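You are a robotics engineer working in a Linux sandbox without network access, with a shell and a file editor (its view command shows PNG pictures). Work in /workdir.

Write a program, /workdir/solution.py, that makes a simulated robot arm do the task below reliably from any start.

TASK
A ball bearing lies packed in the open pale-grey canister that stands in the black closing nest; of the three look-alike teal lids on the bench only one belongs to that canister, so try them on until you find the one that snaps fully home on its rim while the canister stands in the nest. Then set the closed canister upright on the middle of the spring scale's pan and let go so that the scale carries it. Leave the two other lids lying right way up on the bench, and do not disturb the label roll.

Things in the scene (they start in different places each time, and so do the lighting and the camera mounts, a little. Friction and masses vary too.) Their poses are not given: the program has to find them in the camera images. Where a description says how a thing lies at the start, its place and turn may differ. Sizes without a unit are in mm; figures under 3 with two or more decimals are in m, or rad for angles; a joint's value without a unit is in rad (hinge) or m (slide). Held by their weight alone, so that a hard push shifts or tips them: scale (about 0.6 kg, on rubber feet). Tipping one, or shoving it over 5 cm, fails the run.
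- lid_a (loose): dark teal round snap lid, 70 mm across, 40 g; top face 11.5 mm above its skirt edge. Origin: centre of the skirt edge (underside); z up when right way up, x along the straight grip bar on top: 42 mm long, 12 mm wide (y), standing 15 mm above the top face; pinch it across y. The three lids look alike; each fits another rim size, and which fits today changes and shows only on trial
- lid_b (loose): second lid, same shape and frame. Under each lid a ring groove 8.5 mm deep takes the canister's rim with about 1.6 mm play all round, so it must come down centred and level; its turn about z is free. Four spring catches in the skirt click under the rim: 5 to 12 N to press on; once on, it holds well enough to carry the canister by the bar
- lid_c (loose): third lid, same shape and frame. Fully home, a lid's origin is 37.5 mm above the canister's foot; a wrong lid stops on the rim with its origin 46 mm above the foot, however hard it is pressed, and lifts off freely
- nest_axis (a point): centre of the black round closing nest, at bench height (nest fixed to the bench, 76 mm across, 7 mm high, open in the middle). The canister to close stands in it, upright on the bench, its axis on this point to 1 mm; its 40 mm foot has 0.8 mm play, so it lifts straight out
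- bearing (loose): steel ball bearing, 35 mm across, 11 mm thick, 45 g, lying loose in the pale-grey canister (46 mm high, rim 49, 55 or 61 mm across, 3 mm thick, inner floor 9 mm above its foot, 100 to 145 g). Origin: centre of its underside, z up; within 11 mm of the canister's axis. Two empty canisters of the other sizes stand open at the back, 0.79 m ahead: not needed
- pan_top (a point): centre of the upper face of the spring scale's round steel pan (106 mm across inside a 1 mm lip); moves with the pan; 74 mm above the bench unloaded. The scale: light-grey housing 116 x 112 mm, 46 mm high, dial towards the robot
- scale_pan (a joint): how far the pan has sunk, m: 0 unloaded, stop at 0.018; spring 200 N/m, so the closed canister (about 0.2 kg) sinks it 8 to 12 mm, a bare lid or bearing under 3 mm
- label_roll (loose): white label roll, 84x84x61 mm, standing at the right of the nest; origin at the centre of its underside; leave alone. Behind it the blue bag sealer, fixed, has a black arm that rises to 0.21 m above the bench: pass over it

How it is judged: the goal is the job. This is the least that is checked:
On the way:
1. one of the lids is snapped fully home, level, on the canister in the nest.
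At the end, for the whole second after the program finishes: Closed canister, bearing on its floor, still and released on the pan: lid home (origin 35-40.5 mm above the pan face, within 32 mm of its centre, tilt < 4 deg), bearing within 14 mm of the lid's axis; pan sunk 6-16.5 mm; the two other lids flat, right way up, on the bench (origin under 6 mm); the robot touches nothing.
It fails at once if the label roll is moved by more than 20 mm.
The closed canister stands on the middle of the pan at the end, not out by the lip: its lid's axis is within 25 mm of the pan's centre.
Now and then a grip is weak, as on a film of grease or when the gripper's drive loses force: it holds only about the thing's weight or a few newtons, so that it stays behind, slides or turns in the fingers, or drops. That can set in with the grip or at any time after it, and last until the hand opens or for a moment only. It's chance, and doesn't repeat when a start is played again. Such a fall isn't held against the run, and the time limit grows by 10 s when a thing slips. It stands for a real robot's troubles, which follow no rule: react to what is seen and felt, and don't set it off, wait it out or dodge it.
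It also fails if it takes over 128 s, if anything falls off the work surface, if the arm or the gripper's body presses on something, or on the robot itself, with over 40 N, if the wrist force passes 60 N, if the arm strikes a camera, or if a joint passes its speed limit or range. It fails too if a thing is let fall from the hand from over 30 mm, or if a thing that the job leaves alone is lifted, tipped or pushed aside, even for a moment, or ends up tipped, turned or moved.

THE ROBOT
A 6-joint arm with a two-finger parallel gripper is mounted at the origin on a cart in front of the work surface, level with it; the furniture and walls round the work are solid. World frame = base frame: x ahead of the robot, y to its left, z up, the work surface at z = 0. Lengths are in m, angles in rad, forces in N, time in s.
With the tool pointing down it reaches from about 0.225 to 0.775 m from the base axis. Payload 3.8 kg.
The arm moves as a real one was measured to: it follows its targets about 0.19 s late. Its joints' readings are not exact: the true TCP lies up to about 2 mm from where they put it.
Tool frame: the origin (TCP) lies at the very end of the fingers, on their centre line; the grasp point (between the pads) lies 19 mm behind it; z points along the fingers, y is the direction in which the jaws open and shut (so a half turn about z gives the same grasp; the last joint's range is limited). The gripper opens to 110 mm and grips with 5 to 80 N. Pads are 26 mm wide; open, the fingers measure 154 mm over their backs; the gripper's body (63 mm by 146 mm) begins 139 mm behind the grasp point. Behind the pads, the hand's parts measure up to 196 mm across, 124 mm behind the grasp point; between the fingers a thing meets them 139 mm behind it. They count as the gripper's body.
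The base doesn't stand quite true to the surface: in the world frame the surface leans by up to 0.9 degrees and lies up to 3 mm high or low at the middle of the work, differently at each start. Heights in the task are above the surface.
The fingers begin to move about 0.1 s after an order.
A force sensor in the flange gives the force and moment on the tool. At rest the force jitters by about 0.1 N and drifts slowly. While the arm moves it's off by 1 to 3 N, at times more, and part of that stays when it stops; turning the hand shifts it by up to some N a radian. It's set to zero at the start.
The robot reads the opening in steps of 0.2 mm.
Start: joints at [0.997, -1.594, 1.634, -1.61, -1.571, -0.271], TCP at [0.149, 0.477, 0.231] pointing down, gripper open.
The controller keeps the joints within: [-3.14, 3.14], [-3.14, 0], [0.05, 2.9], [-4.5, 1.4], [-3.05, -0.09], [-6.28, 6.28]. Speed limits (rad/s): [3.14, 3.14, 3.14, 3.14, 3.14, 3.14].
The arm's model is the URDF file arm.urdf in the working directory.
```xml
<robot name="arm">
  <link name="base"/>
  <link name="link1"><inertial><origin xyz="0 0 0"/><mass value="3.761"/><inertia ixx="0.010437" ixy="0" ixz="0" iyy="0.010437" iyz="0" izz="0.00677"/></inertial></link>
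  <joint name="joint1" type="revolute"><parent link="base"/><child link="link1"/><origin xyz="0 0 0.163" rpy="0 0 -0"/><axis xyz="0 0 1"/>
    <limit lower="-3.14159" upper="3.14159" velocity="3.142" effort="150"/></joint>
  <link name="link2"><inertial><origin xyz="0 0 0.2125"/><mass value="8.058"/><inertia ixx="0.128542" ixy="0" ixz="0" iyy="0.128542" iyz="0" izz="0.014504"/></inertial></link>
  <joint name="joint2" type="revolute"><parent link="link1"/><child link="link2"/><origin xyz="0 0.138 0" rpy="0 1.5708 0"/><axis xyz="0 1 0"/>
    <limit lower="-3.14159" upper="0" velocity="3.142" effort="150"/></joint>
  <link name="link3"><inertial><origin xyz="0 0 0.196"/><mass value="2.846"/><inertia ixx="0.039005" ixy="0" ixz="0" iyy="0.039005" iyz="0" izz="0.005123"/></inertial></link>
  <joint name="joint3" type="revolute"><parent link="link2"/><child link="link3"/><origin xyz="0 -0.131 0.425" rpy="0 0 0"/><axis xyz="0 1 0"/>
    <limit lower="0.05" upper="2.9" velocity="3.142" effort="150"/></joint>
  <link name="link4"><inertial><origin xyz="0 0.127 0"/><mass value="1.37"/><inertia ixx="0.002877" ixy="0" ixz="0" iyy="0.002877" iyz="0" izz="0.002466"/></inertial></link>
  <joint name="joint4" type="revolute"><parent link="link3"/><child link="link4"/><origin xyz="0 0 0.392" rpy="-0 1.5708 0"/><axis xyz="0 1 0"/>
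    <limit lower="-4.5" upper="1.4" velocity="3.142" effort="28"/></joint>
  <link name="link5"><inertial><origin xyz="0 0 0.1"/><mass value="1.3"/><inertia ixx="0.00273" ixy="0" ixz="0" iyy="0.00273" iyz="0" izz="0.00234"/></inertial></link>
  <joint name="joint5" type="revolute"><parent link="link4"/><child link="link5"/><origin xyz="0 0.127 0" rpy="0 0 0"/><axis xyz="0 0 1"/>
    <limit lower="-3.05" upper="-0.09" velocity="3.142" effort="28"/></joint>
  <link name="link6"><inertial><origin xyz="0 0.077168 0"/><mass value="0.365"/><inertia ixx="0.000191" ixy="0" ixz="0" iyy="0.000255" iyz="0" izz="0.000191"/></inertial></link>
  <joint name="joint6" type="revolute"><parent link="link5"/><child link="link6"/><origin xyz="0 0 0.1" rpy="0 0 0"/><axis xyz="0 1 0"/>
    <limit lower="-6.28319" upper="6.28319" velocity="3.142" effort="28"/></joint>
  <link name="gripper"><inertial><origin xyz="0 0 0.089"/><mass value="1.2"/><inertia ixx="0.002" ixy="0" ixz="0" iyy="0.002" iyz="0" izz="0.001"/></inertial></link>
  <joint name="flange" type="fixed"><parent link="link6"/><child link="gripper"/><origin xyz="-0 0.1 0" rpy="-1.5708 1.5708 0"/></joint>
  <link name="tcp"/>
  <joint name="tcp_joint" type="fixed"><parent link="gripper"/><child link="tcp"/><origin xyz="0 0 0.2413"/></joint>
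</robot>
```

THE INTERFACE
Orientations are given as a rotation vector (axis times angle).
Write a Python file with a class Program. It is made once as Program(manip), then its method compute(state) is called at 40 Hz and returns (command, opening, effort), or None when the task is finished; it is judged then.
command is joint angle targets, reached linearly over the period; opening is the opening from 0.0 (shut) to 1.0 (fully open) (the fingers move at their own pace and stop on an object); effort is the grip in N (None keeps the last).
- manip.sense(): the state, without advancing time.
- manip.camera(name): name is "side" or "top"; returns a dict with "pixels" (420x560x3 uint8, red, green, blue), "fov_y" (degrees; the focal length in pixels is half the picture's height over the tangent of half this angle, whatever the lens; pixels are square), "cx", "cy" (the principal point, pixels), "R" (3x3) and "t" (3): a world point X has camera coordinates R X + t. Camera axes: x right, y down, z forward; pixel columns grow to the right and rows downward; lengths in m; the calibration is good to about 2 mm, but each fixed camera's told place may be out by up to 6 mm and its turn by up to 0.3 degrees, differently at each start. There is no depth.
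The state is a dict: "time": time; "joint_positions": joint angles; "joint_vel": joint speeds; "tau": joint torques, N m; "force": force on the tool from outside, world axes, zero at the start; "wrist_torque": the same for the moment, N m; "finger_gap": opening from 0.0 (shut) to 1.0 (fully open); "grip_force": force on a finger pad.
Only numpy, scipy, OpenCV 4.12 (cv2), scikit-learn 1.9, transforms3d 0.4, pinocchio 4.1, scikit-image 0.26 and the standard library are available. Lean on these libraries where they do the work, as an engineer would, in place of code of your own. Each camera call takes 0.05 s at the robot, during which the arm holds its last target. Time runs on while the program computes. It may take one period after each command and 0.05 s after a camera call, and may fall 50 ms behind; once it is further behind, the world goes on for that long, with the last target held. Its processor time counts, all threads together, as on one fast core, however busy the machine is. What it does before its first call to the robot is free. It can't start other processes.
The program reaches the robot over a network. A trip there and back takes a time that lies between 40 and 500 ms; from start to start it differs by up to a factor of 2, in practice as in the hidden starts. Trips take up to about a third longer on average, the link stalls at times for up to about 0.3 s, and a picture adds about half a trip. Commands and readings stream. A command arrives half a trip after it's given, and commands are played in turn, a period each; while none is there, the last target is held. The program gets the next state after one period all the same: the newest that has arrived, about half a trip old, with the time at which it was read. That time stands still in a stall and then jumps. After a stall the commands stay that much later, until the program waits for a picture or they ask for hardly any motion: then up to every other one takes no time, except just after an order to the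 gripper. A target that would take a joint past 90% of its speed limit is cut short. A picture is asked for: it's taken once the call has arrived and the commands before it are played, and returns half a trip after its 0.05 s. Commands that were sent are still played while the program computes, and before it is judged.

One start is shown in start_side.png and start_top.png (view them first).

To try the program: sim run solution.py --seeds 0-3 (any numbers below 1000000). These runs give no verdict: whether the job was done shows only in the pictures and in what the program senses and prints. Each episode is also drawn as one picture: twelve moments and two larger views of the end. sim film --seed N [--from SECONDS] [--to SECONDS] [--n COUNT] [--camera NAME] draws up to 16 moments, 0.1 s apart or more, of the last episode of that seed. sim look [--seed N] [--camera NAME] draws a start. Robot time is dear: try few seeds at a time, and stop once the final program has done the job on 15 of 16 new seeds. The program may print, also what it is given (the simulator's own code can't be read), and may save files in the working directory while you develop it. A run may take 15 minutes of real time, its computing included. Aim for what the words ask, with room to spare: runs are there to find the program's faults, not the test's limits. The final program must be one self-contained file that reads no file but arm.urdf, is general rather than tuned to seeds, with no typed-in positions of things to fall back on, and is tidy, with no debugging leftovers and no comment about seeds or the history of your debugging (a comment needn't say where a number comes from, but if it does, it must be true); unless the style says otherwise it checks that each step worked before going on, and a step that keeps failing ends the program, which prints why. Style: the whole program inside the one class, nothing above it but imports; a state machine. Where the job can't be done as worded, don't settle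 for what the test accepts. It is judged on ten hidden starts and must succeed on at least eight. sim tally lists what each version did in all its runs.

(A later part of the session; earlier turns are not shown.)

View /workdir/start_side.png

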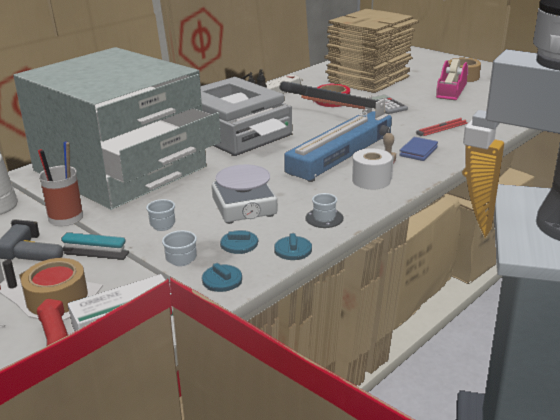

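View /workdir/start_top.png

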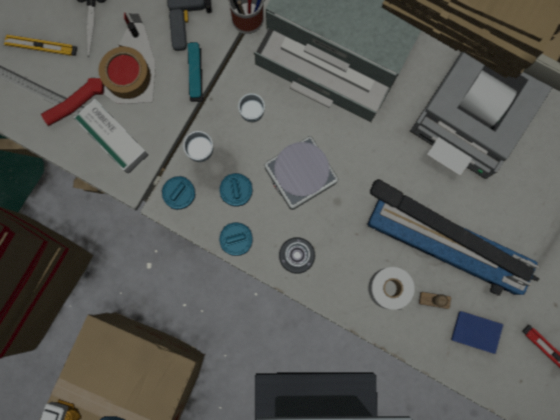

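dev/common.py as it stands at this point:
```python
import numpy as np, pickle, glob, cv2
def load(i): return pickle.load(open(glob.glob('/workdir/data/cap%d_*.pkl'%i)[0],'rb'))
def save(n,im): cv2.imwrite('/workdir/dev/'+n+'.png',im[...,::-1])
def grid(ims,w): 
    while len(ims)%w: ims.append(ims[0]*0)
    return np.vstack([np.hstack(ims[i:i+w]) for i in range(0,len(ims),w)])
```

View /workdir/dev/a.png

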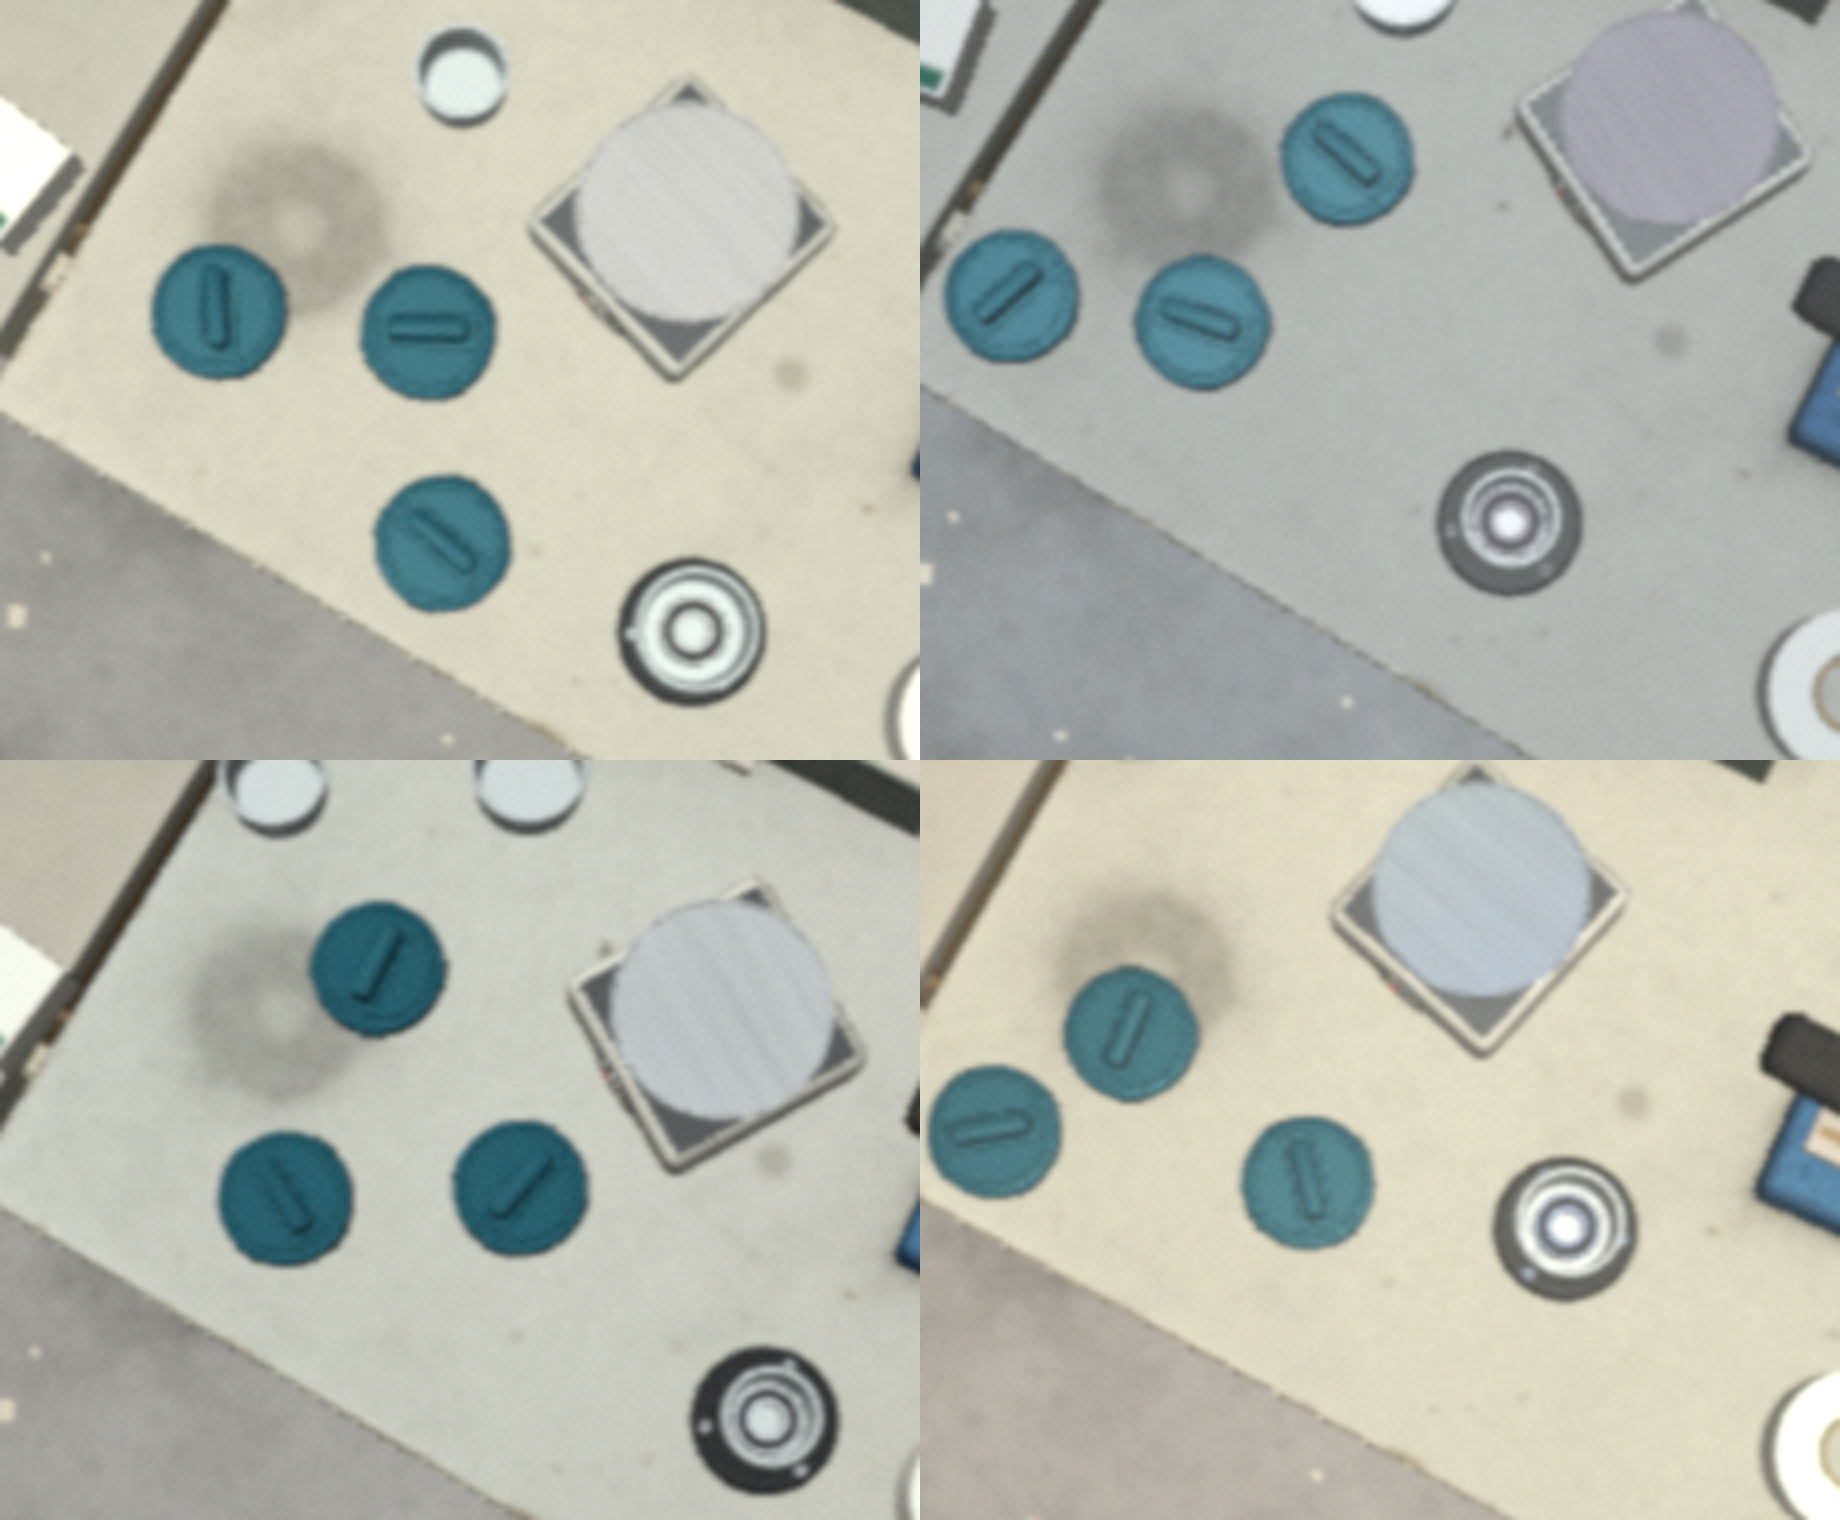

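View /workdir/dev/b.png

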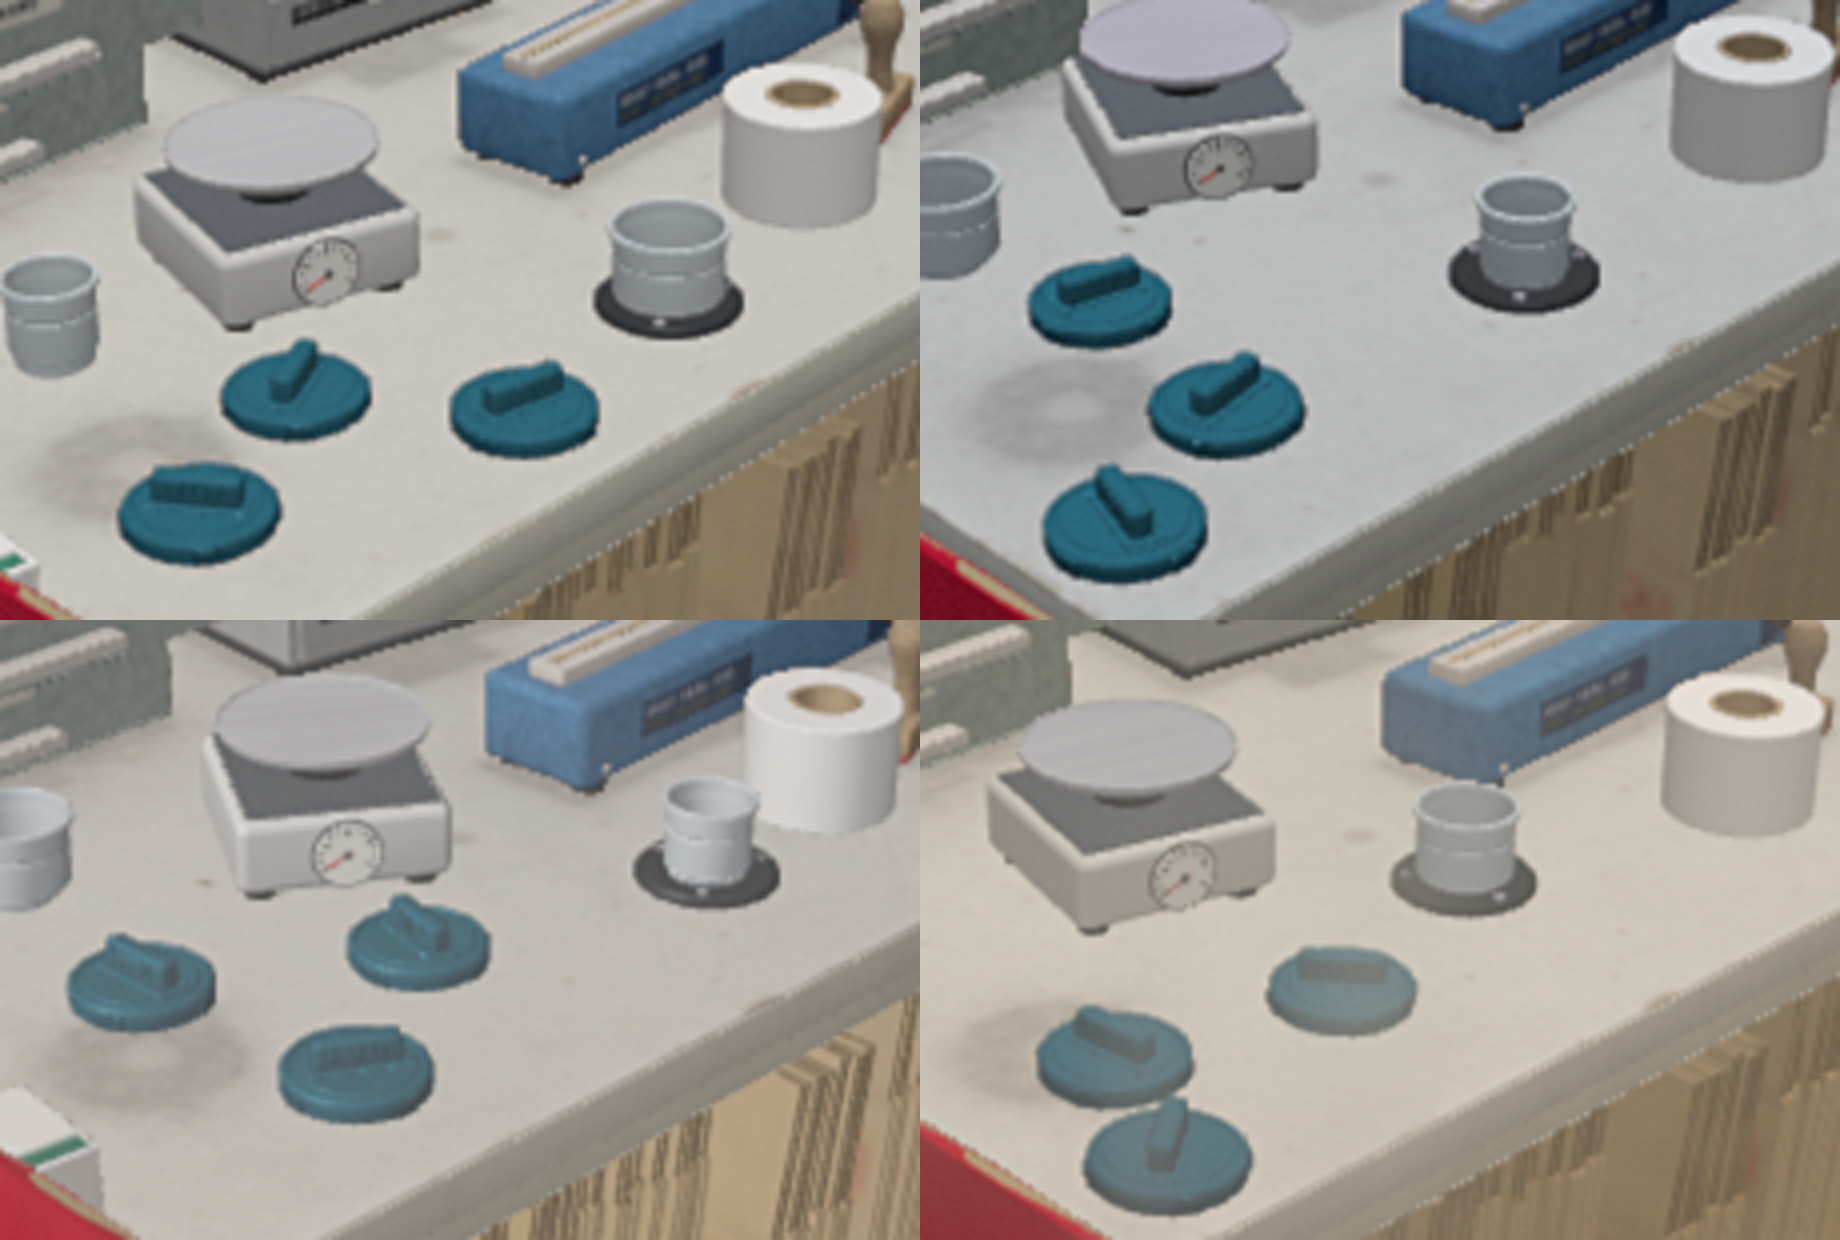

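```bash
cd /workdir/dev; cat > vis.py <<'E'
import numpy as np, cv2
from scipy import ndimage, optimize
class V:
    @staticmethod
    def project(cam, pts):
        p = np.asarray(pts) @ np.asarray(cam["R"]).T + cam["t"]
        f = cam["pixels"].shape[0] / 2 / np.tan(np.radians(cam["fov_y"]) / 2)
        return p[..., :2] / p[..., 2:] * f + [cam["cx"], cam["cy"]]
    def sample(self, cam, img, xy, z):
        uv = self.project(cam, np.concatenate([xy, np.full(xy.shape[:-1] + (1,), z)], -1)).astype(np.float32)
        return cv2.remap(img, uv[..., 0], uv[..., 1], cv2.INTER_CUBIC, borderMode=cv2.BORDER_REPLICATE)
    def plan(self, cam, img, c, half, res, z):
        a=np.arange(-half,half+res/2,res)
        xy=np.stack(np.meshgrid(a,a,indexing='ij'),-1)+c
        return self.sample(cam,img,xy,z),xy
E
python3 -c "
from common import *
from vis import *
v=V()
D=[load(i) for i in range(12)]
o=[]
for d in D[:4]:
  for n in ('top0','side0'):
    c=d[n]; im,xy=v.plan(c,c['pixels'],np.array([.55,.15]),.3,.00125,0.0)
    im=im[::-1,::-1].copy()
    for k in range(0,481,80): im[k,:]=255; im[:,k]=255
    o.append(im)
save('a',grid(o,4))
c=D[11]['top0']['pixels'].astype(int)
np.set_printoptions(linewidth=200)
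print(c[215,212:262].T)
c=D[11]['side0']['pixels'].astype(int)
print(c[245,240:290].T)
"
```

View /workdir/dev/a.png

```text
[[139 139 140 140 140 140 136 120  87  53  49  52  54  55  53  55  56  56  55  55  52  49  44  48  52  53  52  49  50  51  56  57  59  58  58  56  57  55  53  51  61  90 124 140 142 143 142 141 141
  141]
 [136 136 138 137 138 137 134 121  96  75  76  81  82  85  83  85  85  84  84  83  80  74  67  73  80  81  78  73  76  80  85  86  88  88  88  86  86  83  80  79  83  98 123 137 140 139 140 140 138
  139]
 [121 121 124 123 123 123 121 111  92  78  80  85  86  89  88  91  91  90  90  88  86  78  71  77  85  86  84  77  80  85  90  91  93  92  93  91  91  88  84  83  86  94 113 124 125 125 125 126 123
  124]]
[[203 204 204 205 208 209 167 108  95 100 104 107 108 109 112 112 111 114 115 116 117 118 118 120 120 122 122 122 123 124 121 124 123 122 124 123 122 122 121 120 119 116 111 134 197 206 203 204 204
  203]
 [197 197 197 198 201 202 165 109 105 112 119 125 129 130 131 129 127 131 133 134 135 136 135 137 136 138 138 138 138 139 137 139 139 138 138 137 135 137 138 137 135 125 118 136 191 199 196 197 197
  197]
 [184 184 184 186 189 189 156 104 104 113 121 128 132 133 134 131 128 133 136 137 137 138 138 138 138 139 140 139 139 140 138 139 140 138 137 138 136 138 140 138 135 126 114 129 179 186 185 186 185
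  184]]
```

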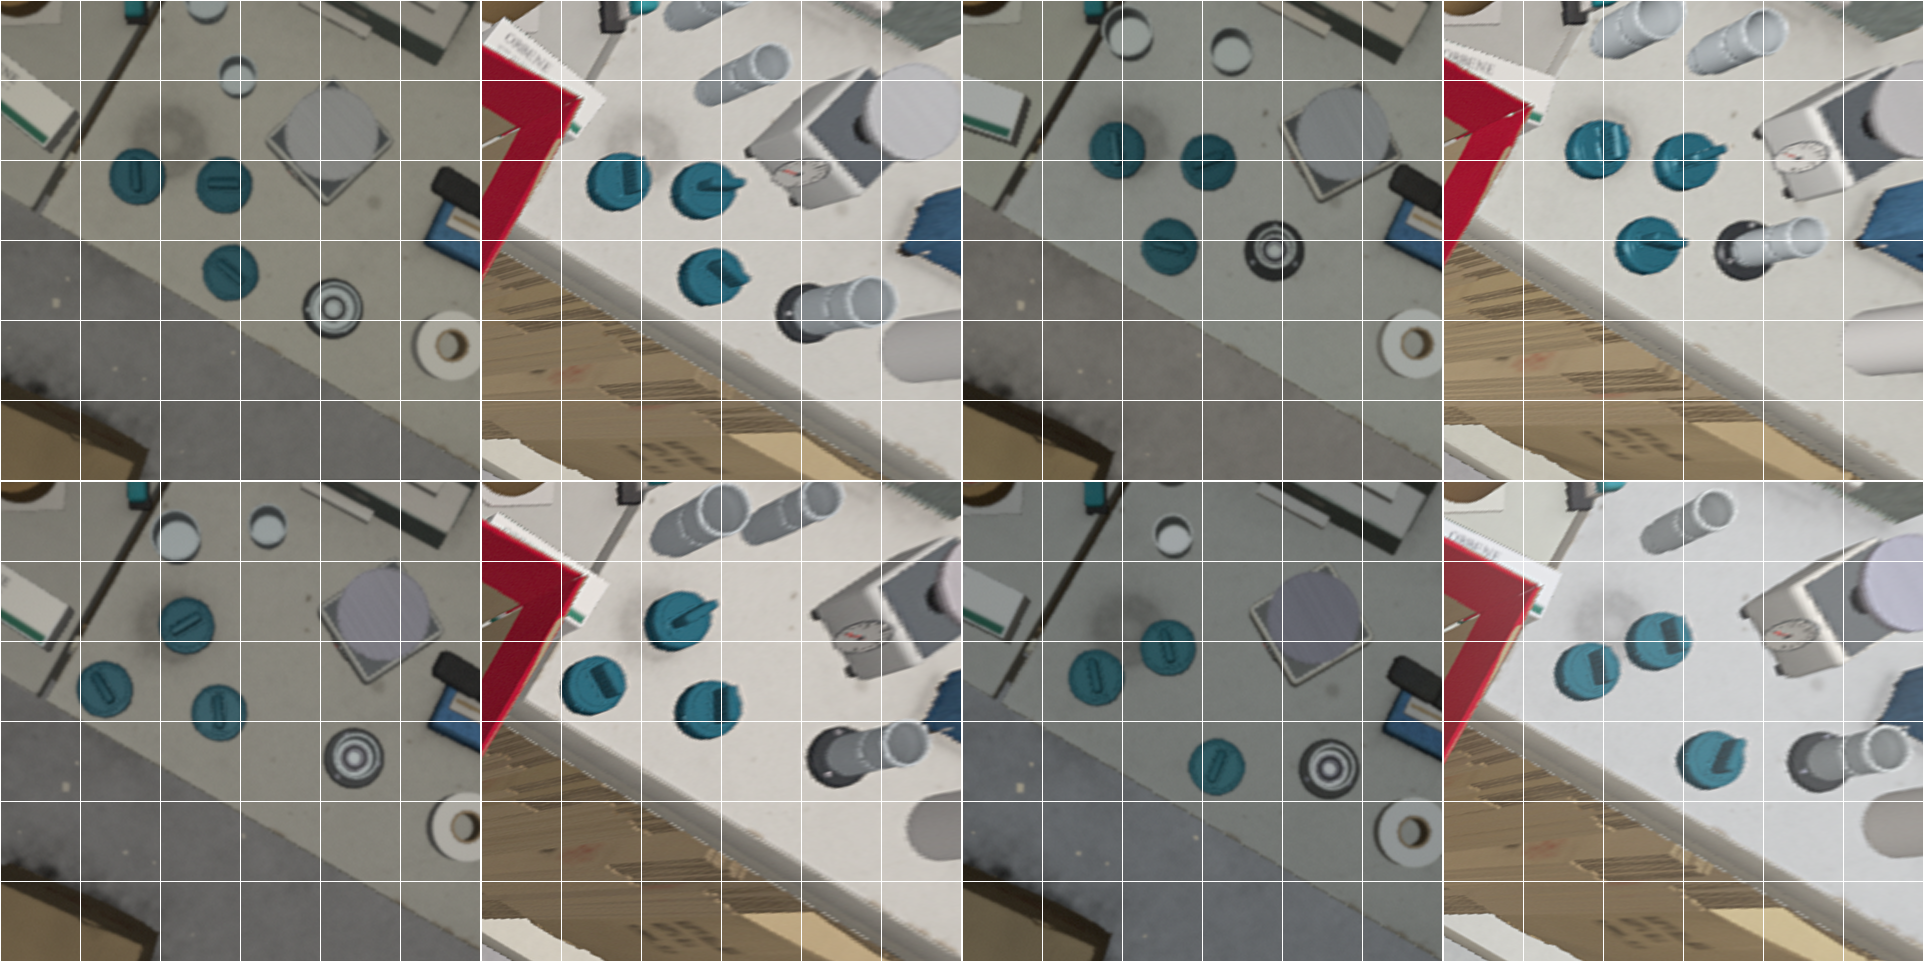

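```bash
cd /workdir/dev; cat > vis.py <<'E'
import numpy as np, cv2
from scipy import ndimage, optimize, signal
class V:
    @staticmethod
    def focal(cam):
        return cam["pixels"].shape[0] / 2 / np.tan(np.radians(cam["fov_y"]) / 2)
    def project(self, cam, pts):
        p = np.asarray(pts) @ cam["R"].T + cam["t"]
        return p[..., :2] / p[..., 2:] * self.focal(cam) + [cam["cx"], cam["cy"]]
    def unproject(self, cam, uv, z):
        eye = -cam["R"].T @ cam["t"]
        ray = cam["R"].T @ np.append((np.asarray(uv) - [cam["cx"], cam["cy"]]) / self.focal(cam), 1)
        return (eye + ray * (z - eye[2]) / ray[2])[:2]
    def sample(self, cam, img, xy, z):
        uv = self.project(cam, np.concatenate([xy, np.full(xy.shape[:-1] + (1,), z)], -1)).astype(np.float32)
        return cv2.remap(img, uv[..., 0], uv[..., 1], cv2.INTER_CUBIC, borderMode=cv2.BORDER_REPLICATE)
    def grid(self, c, half, res):
        a=np.arange(-half,half+res/2,res)
        return np.stack(np.meshgrid(a,a,indexing='ij'),-1)+c
    def prep(self, cam):
        px=cam['pixels'].astype(np.float32)
        h,w=px.shape[:2]
        mid=px[h//4:3*h//4:2,w//4:3*w//4:2].reshape(-1,3)
        s=mid.sum(1); lo,hi=np.percentile(s,[60,90])
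        rgb=px/np.median(mid[(s>=lo)&(s<=hi)],0)
        cam['rgb']=rgb; cam['grey']=rgb.mean(2); cam['teal']=rgb[...,1]-rgb[...,0]
        return cam
    def fit_circle(self, cam, img, c, z, r, sign, reach=0.005):
        ang=np.linspace(0,2*np.pi,90,endpoint=False); d=np.stack([np.cos(ang),np.sin(ang)],1)
        rr=r+np.arange(-reach,reach,0.0001)
        for _ in range(3):
            prof=self.sample(cam,img,c+d[:,None]*rr[:,None],z)
            g=sign*ndimage.gaussian_filter1d(prof,7,axis=1,order=1,mode='nearest')
            e=rr[g.argmax(1)]
            A=np.c_[d,np.ones(len(d))]
            fit=optimize.least_squares(lambda p:A@p-e,[0,0,np.median(e)],jac=lambda p:A,loss='cauchy',f_scale=0.0005,x_scale=0.001)
            c=c+fit.x[:2]
        return c,fit.x[2],np.mean(np.abs(fit.fun)<0.001), np.std(fit.fun)
    def lids(self, cam):
        r,g,b=np.moveaxis(cv2.GaussianBlur(cam['rgb'],(0,0),0.8),2,0)
        m=((g-r)>0.1*(g+r))&(g-r>0.07)&(b<1.4*g)&(b>0.9*g)
        dist=cv2.distanceTransform(ndimage.binary_fill_holes(m).astype('u1'),cv2.DIST_L2,5)
        rad=0.035*self.focal(cam)/(-cam['R'].T@cam['t'])[2]
        lab,n=ndimage.label(dist>0.75*rad)
        out=[]
        for v,u in ndimage.center_of_mass(dist,lab,range(1,n+1)):
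            c=self.unproject(cam,(u,v),0.006)
            c,r,q,s=self.fit_circle(cam,cam['teal'],c,0.006,0.035,-1)
            c2=self.fit_circle(cam,cam['grey'],c,0.006,0.035,1)
            out.append((c,r,q,s,c2[0]-c,*self.bar(cam,self.unproject(cam,self.project(cam,[*c,0.006]),0.006),0.0)))
        return out
    def bar(self, cam, c, z):
        xy=self.grid(c,0.028,0.001)
        p=self.sample(cam,cam['grey'],xy,z+0.019)
        gx,gy=(ndimage.gaussian_filter(p,1.0,order=o) for o in ((1,0),(0,1)))
        w=np.linalg.norm(xy-c,axis=-1)<0.019
        t=((gx+1j*gy)**2)[w]
        return np.angle(-t.sum())/2, abs(t.sum())/abs(t).sum()
    def ring_votes(self, cam, img, xy, z, radius, edge, res):
        p=self.sample(cam,img,xy,z).reshape(*xy.shape[:2],-1)
        gx,gy=(ndimage.gaussian_filter(p,(0.8,0.8,0),order=o) for o in ((1,0,0),(0,1,0)))
        n=int(radius/res)+3
        k=self.grid(np.zeros(2),n*res,res); k=k[...,0]+1j*k[...,1]
        ring=np.exp(-0.5*((abs(k)-radius)/(0.6*res))**2); ring/=ring.sum()
        g=gx+1j*gy
        return g,k,ring
    def find(self,cam,z,radius,dark):
        res=0.002
        xy=self.grid(self.unproject(cam,(cam['cx'],cam['cy']),z),0.4,res)
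        g,k,ring=self.ring_votes(cam,cam['grey'] if dark else cam['rgb'],xy,z,radius,0,res)
        if dark:
            g=g[...,0]; f=g/(abs(g)+0.03); ker=ring*np.exp(-1j*np.angle(k))
        else:
            g=(g**2).sum(-1); f=g/(abs(g)+0.012**2); ker=ring*np.exp(-2j*np.angle(k))
        sc=signal.fftconvolve(f,ker[::-1,::-1],'same').real
        sc[(np.linalg.norm(xy,axis=-1)>0.8)]=0
        if dark: sc[ndimage.uniform_filter(self.sample(cam,cam['teal'],xy,z),15)>0.08]=0
        pk=np.argwhere((sc==ndimage.maximum_filter(sc,21))&(sc>0.1))
        pk=sorted(pk,key=lambda i:-sc[tuple(i)])[:3]
        return [(xy[tuple(i)],sc[tuple(i)]) for i in pk]
E
cat > t1.py <<'E'
from common import *
from vis import *
import time
np.set_printoptions(precision=2,suppress=True,linewidth=200)
v=V();o=[]
for i in range(12):
    d=load(i); c=v.prep(d['top0']); c1=v.prep(d['top1']); t=time.time()
    L=v.lids(c); L1=v.lids(c1)
    print('--',i,time.time()-t)
    im=cv2.resize(c['pixels'],None,fx=3,fy=3,interpolation=cv2.INTER_CUBIC)
    P=lambda p:tuple(((v.project(c,p)+.5)*3-.5).round().astype(int))
    for l,l1 in zip(L,L1):
        print(l[0]*1e3,(l1[0]-l[0])*1e3,'r %.2f q %.2f s %.2f'%(l[1]*1e3,l[2],l[3]*1e3),l[4]*1e3,'ang %.1f %.1f %.2f'%(np.degrees(l[5]),np.degrees(l1[5]),l[6]))
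        e=np.array([np.cos(l[5]),np.sin(l[5])])*.04
        cv2.line(im,P([*(l[0]+e),.02]),P([*(l[0]+e*.6),.02]),(255,0,0));cv2.line(im,P([*(l[0]-e),.02]),P([*(l[0]-e*.6),.02]),(255,0,0))
    t=time.time()
    N=v.find(c,0.0035,0.038,True); print('nest',[(a*1e3,round(b,2)) for a,b in N],time.time()-t)
    n=v.fit_circle(c,c['grey'],N[0][0],0.0035,0.038,1); print('   ',n[0]*1e3,np.array(n[1:])*[1e3,1,1e3])
    ang=np.linspace(0,2*np.pi,90,endpoint=False); dd=np.stack([np.cos(ang),np.sin(ang)],1)
    for D in (.049,.055,.061):
        m=v.fit_circle(c,c['grey'],n[0],0.045,D/2,-1,0.0025); print('    rim',D,(m[0]-n[0])*1e3,np.array(m[1:])*[1e3,1,1e3])
    N=v.find(c,0.074,0.054,False); print('pan',[(a*1e3,round(b,2)) for a,b in N])
    cv2.circle(im,P([*N[0][0],.074]),3,(255,0,0)); cv2.circle(im,P([*n[0],.02]),3,(255,0,0))
    o.append(im[330:930,420:1080])
save('a',grid(o,3))
E
python3 t1.py
```

View /workdir/dev/a.png

```text
-- 0 0.1612546443939209
[629.   278.38] [-0.01  0.04] r 34.15 q 0.92 s 0.44 [-0.39 -0.4 ] ang 2.7 3.1 0.82
[618.35 170.27] [-0.    0.03] r 33.96 q 0.96 s 0.50 [-0.36 -0.33] ang 89.7 89.9 0.93
[509.24 162.18] [-0.06  0.04] r 33.90 q 1.00 s 0.39 [-0.09 -0.17] ang 50.8 50.6 0.86
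nest [(array([465.11,  33.44]), np.float64(0.82)), (array([ 753.11, -216.56]), np.float64(0.39)), (array([419.11, -96.56]), np.float64(0.31))] 0.12214994430541992
    [464.53  34.5 ] [37.97  1.    0.23]
    rim 0.049 [-0.89  1.44] [24.33  0.98  0.33]
    rim 0.055 [ 1.29 -2.61] [28.34  0.64  1.21]
    rim 0.061 [-0.21  0.27] [31.21  0.98  0.26]
pan [(array([669.13,  40.96]), np.float64(0.72)), (array([ 427.13, -193.04]), np.float64(0.37)), (array([647.13, 238.96]), np.float64(0.36))]
-- 1 0.15871739387512207
[661.62 256.32] [-0.04  0.04] r 34.26 q 0.96 s 0.45 [-0.46 -0.56] ang 5.3 5.5 0.77
[646.65 143.02] [-0.04 -0.03] r 33.99 q 1.00 s 0.43 [-0.43 -0.55] ang -71.4 -71.7 0.91
[541.52 191.31] [-0.04 -0.07] r 33.91 q 0.98 s 0.43 [-0.27 -0.73] ang 78.5 78.5 0.86
nest [(array([536.73,  59.35]), np.float64(0.87)), (array([ 754.73, -214.65]), np.float64(0.4)), (array([ 612.73, -116.65]), np.float64(0.28))] 0.07863497734069824
    [536.53  60.1 ] [37.64  1.    0.22]
    rim 0.049 [-0.02 -0.19] [25.29  1.    0.16]
    rim 0.055 [ 0.04 -0.1 ] [26.01  0.97  0.31]
    rim 0.061 [ 0.07 -0.18] [28.39  0.86  1.22]
pan [(array([668.79, -19.58]), np.float64(0.74)), (array([664.79, 238.42]), np.float64(0.54)), (array([ 358.79, -179.58]), np.float64(0.37))]
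-- 2 0.18393325805664062
[668.54 217.1 ] [-0.05 -0.02] r 34.19 q 0.96 s 0.44 [-0.39 -0.43] ang -59.7 -60.1 0.93
[589.27 318.92] [-0.03 -0.01] r 34.01 q 0.99 s 0.42 [-0.29 -0.42] ang 31.3 31.0 0.74
[559.96 176.35] [-0.02  0.03] r 33.91 q 0.96 s 0.42 [-0.19 -0.33] ang 2.4 3.1 0.73
[139.5  456.14] [-4.18  2.73] r 34.87 q 0.28 s 2.54 [-5.01  2.24] ang 43.0 33.0 0.59
nest [(array([503.94,   8.6 ]), np.float64(0.83)), (array([ 749.94, -219.4 ]), np.float64(0.39)), (array([ 417.94, -115.4 ]), np.float64(0.33))] 0.0720369815826416
    [503.64   8.37] [37.98  1.    0.21]
    rim 0.049 [ 1.29 -0.27] [26.02  0.78  1.33]
    rim 0.055 [-0.36 -0.46] [28.2   1.    0.26]
    rim 0.061 [-0.16 -0.21] [28.98  0.98  0.32]
pan [(array([668.1 , -23.89]), np.float64(0.72)), (array([652.1 , 230.11]), np.float64(0.53)), (array([592.1 , 320.11]), np.float64(0.44))]
-- 3 0.15267658233642578
[641.29 192.97] [ 0.   -0.03] r 34.03 q 0.97 s 0.39 [-0.43 -0.32] ang 13.5 11.8 0.57
[604.23 282.06] [0.03 0.07] r 34.05 q 0.94 s 0.40 [-0.48 -0.52] ang 9.6 9.6 0.70
[492.8  132.05] [0.01 0.  ] r 33.98 q 0.99 s 0.35 [-0.26 -0.04] ang -23.1 -22.9 0.75
nest [(array([490.32,  -8.46]), np.float64(0.84)), (array([ 744.32, -208.46]), np.float64(0.39)), (array([410.32, -96.46]), np.float64(0.32))] 0.06459212303161621
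    [490.29  -8.03] [37.85  1.    0.19]
    rim 0.049 [ 0.3  -0.82] [26.35  0.72  1.57]
    rim 0.055 [0.58 0.02] [28.2   1.    0.23]
    rim 0.061 [0.4  0.14] [28.95  0.99  0.23]
pan [(array([666.72,  16.27]), np.float64(0.74)), (array([ 396.72, -101.73]), np.float64(0.36)), (array([ 350.72, -173.73]), np.float64(0.35))]
-- 4 0.14435648918151855
[649.32 277.21] [0.01 0.06] r 33.78 q 0.93 s 0.49 [-0.52 -0.21] ang -34.1 -34.1 0.85
[641.58 183.42] [ 0.02 -0.06] r 33.77 q 0.98 s 0.41 [-0.54 -0.1 ] ang 73.3 73.3 0.88
[526.8  224.69] [-0.05 -0.12] r 33.69 q 0.99 s 0.41 [-0.3  -0.25] ang 24.9 23.4 0.64
nest [(array([539.98,  43.88]), np.float64(0.86)), (array([ 743.98, -206.12]), np.float64(0.39)), (array([409.98, -98.12]), np.float64(0.33))] 0.05914926528930664
    [539.41  43.68] [37.56  1.    0.22]
    rim 0.049 [ 0.6  -0.35] [25.18  1.    0.23]
    rim 0.055 [ 0.43 -0.26] [25.98  0.97  0.33]
    rim 0.061 [-0.71  0.15] [28.78  0.63  1.47]
pan [(array([686.62,  60.4 ]), np.float64(0.78)), (array([652.62, 254.4 ]), np.float64(0.5)), (array([642.62, 420.4 ]), np.float64(0.4))]
-- 5 0.13740015029907227
[645.18 201.1 ] [-0.01  0.05] r 34.24 q 0.93 s 0.45 [-0.44 -0.11] ang -89.5 -89.8 0.93
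[614.98 308.88] [-0.08  0.06] r 34.22 q 1.00 s 0.33 [-0.46 -0.26] ang 69.6 69.4 0.83
[527.4  168.53] [ 0.05 -0.  ] r 34.10 q 0.98 s 0.42 [-0.23 -0.16] ang 88.8 88.9 0.92
nest [(array([531.73,  -8.11]), np.float64(0.67)), (array([ 747.73, -214.11]), np.float64(0.39)), (array([ 425.73, -108.11]), np.float64(0.34))] 0.08663034439086914
    [530.12  -6.92] [38.13  0.83  1.65]
    rim 0.049 [-3.33  2.72] [24.98  0.89  0.57]
    rim 0.055 [ 0.72 -0.83] [29.26  0.77  1.41]
    rim 0.061 [-0.37 -0.36] [30.74  0.99  0.45]
pan [(array([695.08,  55.28]), np.float64(0.76)), (array([645.08, 225.28]), np.float64(0.48)), (array([ 441.08, -118.72]), np.float64(0.45))]
-- 6 0.21597552299499512
[686.19 153.73] [0.04 0.11] r 34.34 q 0.99 s 0.44 [-0.72 -0.29] ang 50.8 50.5 0.86
[608.98 327.86] [0.09 0.1 ] r 34.31 q 0.99 s 0.35 [-0.47 -0.61] ang -46.9 -46.9 0.94
[597.57 227.25] [0.04 0.03] r 34.30 q 0.98 s 0.38 [-0.51 -0.36] ang 73.7 73.7 0.88
[122.47 465.67] [ 0.43 -0.96] r 35.25 q 0.44 s 3.87 [0.66 0.18] ang 51.2 49.5 0.66
nest [(array([495.31,  64.35]), np.float64(0.81)), (array([ 751.31, -213.65]), np.float64(0.37)), (array([185.31, -65.65]), np.float64(0.31))] 0.058695316314697266
    [496.25  64.09] [38.07  1.    0.22]
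    rim 0.049 [0.61 0.01] [25.16  1.    0.22]
    rim 0.055 [0.33 0.06] [25.92  1.    0.11]
    rim 0.061 [-3.92  1.15] [30.57  0.73  1.03]
pan [(array([698.53, -10.17]), np.float64(0.65)), (array([644.53, 229.83]), np.float64(0.4)), (array([ 426.53, -196.17]), np.float64(0.36))]
-- 7 0.1380612850189209
[684.47 145.05] [-0.01 -0.02] r 34.26 q 0.96 s 0.44 [-0.55 -0.17] ang 78.3 78.1 0.93
[608.21 263.7 ] [-0.02 -0.11] r 34.31 q 0.94 s 0.45 [-0.5  -0.52] ang 2.5 2.6 0.81
[503.86 139.4 ] [0.01 0.03] r 34.04 q 0.97 s 0.43 [-0.08 -0.17] ang -18.5 -18.7 0.83
nest [(array([473.57,   5.17]), np.float64(0.83)), (array([ 749.57, -214.83]), np.float64(0.39)), (array([187.57, -50.83]), np.float64(0.35))] 0.06759214401245117
    [473.41   4.31] [37.92  1.    0.2 ]
    rim 0.049 [-0.4 -0.6] [25.12  1.    0.19]
    rim 0.055 [-0.23 -0.36] [25.93  1.    0.11]
    rim 0.061 [ 0.86 -0.55] [28.54  0.78  1.23]
pan [(array([640.46,  -3.63]), np.float64(0.62)), (array([ 354.46, -181.63]), np.float64(0.36)), (array([ 392.46, -107.63]), np.float64(0.35))]
-- 8 0.14345550537109375
[670.55 210.5 ] [-0.05  0.  ] r 34.21 q 0.93 s 0.48 [-0.48 -0.37] ang -2.6 -2.8 0.77
[558.19 266.19] [-0.   -0.06] r 34.11 q 0.99 s 0.40 [-0.21 -0.43] ang -12.2 -12.3 0.82
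[547.81 103.14] [-0.01 -0.03] r 34.10 q 0.99 s 0.37 [-0.2  -0.07] ang -9.2 -9.4 0.66
nest [(array([458.47,  17.7 ]), np.float64(0.83)), (array([ 750.47, -220.3 ]), np.float64(0.41)), (array([ 414.47, -106.3 ]), np.float64(0.33))] 0.07578158378601074
    [458.47  18.41] [37.97  1.    0.21]
    rim 0.049 [ 0.24 -1.14] [26.31  0.66  1.62]
    rim 0.055 [ 0.48 -0.16] [28.29  1.    0.23]
    rim 0.061 [ 0.37 -0.01] [29.    0.99  0.29]
pan [(array([673.99, -15.06]), np.float64(0.85)), (array([661.99, 224.94]), np.float64(0.56)), (array([565.99, 274.94]), np.float64(0.38))]
-- 9 0.20153331756591797
[654.77 298.52] [-0.06 -0.04] r 34.27 q 0.99 s 0.44 [-0.66 -0.66] ang -47.4 -47.5 0.91
[626.73 138.18] [-0.01 -0.01] r 34.20 q 0.93 s 0.45 [-0.6  -0.11] ang -7.6 -7.8 0.71
[534.52 213.16] [-0.02 -0.04] r 34.15 q 0.94 s 0.42 [-0.35 -0.4 ] ang 60.2 60.6 0.83
[142.84 458.05] [-0.92 -0.23] r 34.77 q 0.37 s 2.52 [ 0.39 -0.62] ang 55.2 52.9 0.63
nest [(array([529.48,  26.94]), np.float64(0.82)), (array([ 757.48, -215.06]), np.float64(0.41)), (array([637.48, 404.94]), np.float64(0.33))] 0.05763411521911621
    [528.82  27.26] [38.1  1.   0.2]
    rim 0.049 [ 0.83 -0.65] [26.36  0.8   1.44]
    rim 0.055 [0.69 0.16] [28.16  1.    0.25]
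    rim 0.061 [0.25 0.23] [28.94  1.    0.12]
pan [(array([703.37,  -7.6 ]), np.float64(0.7)), (array([659.37, 276.4 ]), np.float64(0.4)), (array([ 429.37, -191.6 ]), np.float64(0.38))]
-- 10 0.14055204391479492
[683.15 187.15] [0.02 0.04] r 33.72 q 0.94 s 0.58 [-0.85 -0.52] ang -28.4 -28.6 0.79
[569.55 112.44] [-0.01  0.06] r 33.53 q 0.94 s 0.46 [-0.6 -0.5] ang -42.7 -42.5 0.82
[562.66 232.08] [0.04 0.12] r 33.53 q 0.97 s 0.48 [-0.54 -0.63] ang 36.6 32.8 0.50
nest [(array([451.71, -12.84]), np.float64(0.87)), (array([ 743.71, -216.84]), np.float64(0.42)), (array([787.71, 117.16]), np.float64(0.34))] 0.0681753158569336
    [452.23 -12.47] [37.4   1.    0.28]
    rim 0.049 [0.24 0.26] [25.17  1.    0.26]
    rim 0.055 [0.2 0.2] [26.    0.96  0.49]
    rim 0.061 [0.24 0.53] [28.43  0.8   1.4 ]
pan [(array([650.02,  15.44]), np.float64(0.71)), (array([ 428.02, -122.56]), np.float64(0.4)), (array([ 410.02, -210.56]), np.float64(0.38))]
-- 11 0.13941287994384766
[637.09 249.09] [ 0.01 -0.05] r 34.18 q 0.93 s 0.48 [-0.31 -0.29] ang -24.9 -24.6 0.84
[587.26 321.42] [-0.03 -0.11] r 34.14 q 0.97 s 0.46 [-0.31 -0.48] ang -82.3 -82.3 0.85
[555.64 157.81] [-0.04 -0.02] r 34.05 q 0.91 s 0.49 [-0.22 -0.05] ang 10.7 9.0 0.64
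nest [(array([527.22,  23.68]), np.float64(0.82)), (array([ 749.22, -212.32]), np.float64(0.39)), (array([ 407.22, -106.32]), np.float64(0.32))] 0.06857681274414062
    [527.82  24.09] [37.87  1.    0.22]
    rim 0.049 [ 1.06 -0.76] [26.29  0.74  1.55]
    rim 0.055 [ 0.55 -0.67] [28.07  0.99  0.28]
    rim 0.061 [ 0.29 -0.23] [28.91  0.99  0.21]
pan [(array([694.44,  64.28]), np.float64(0.79)), (array([648.44, 238.28]), np.float64(0.58)), (array([594.44, 326.28]), np.float64(0.49))]
```

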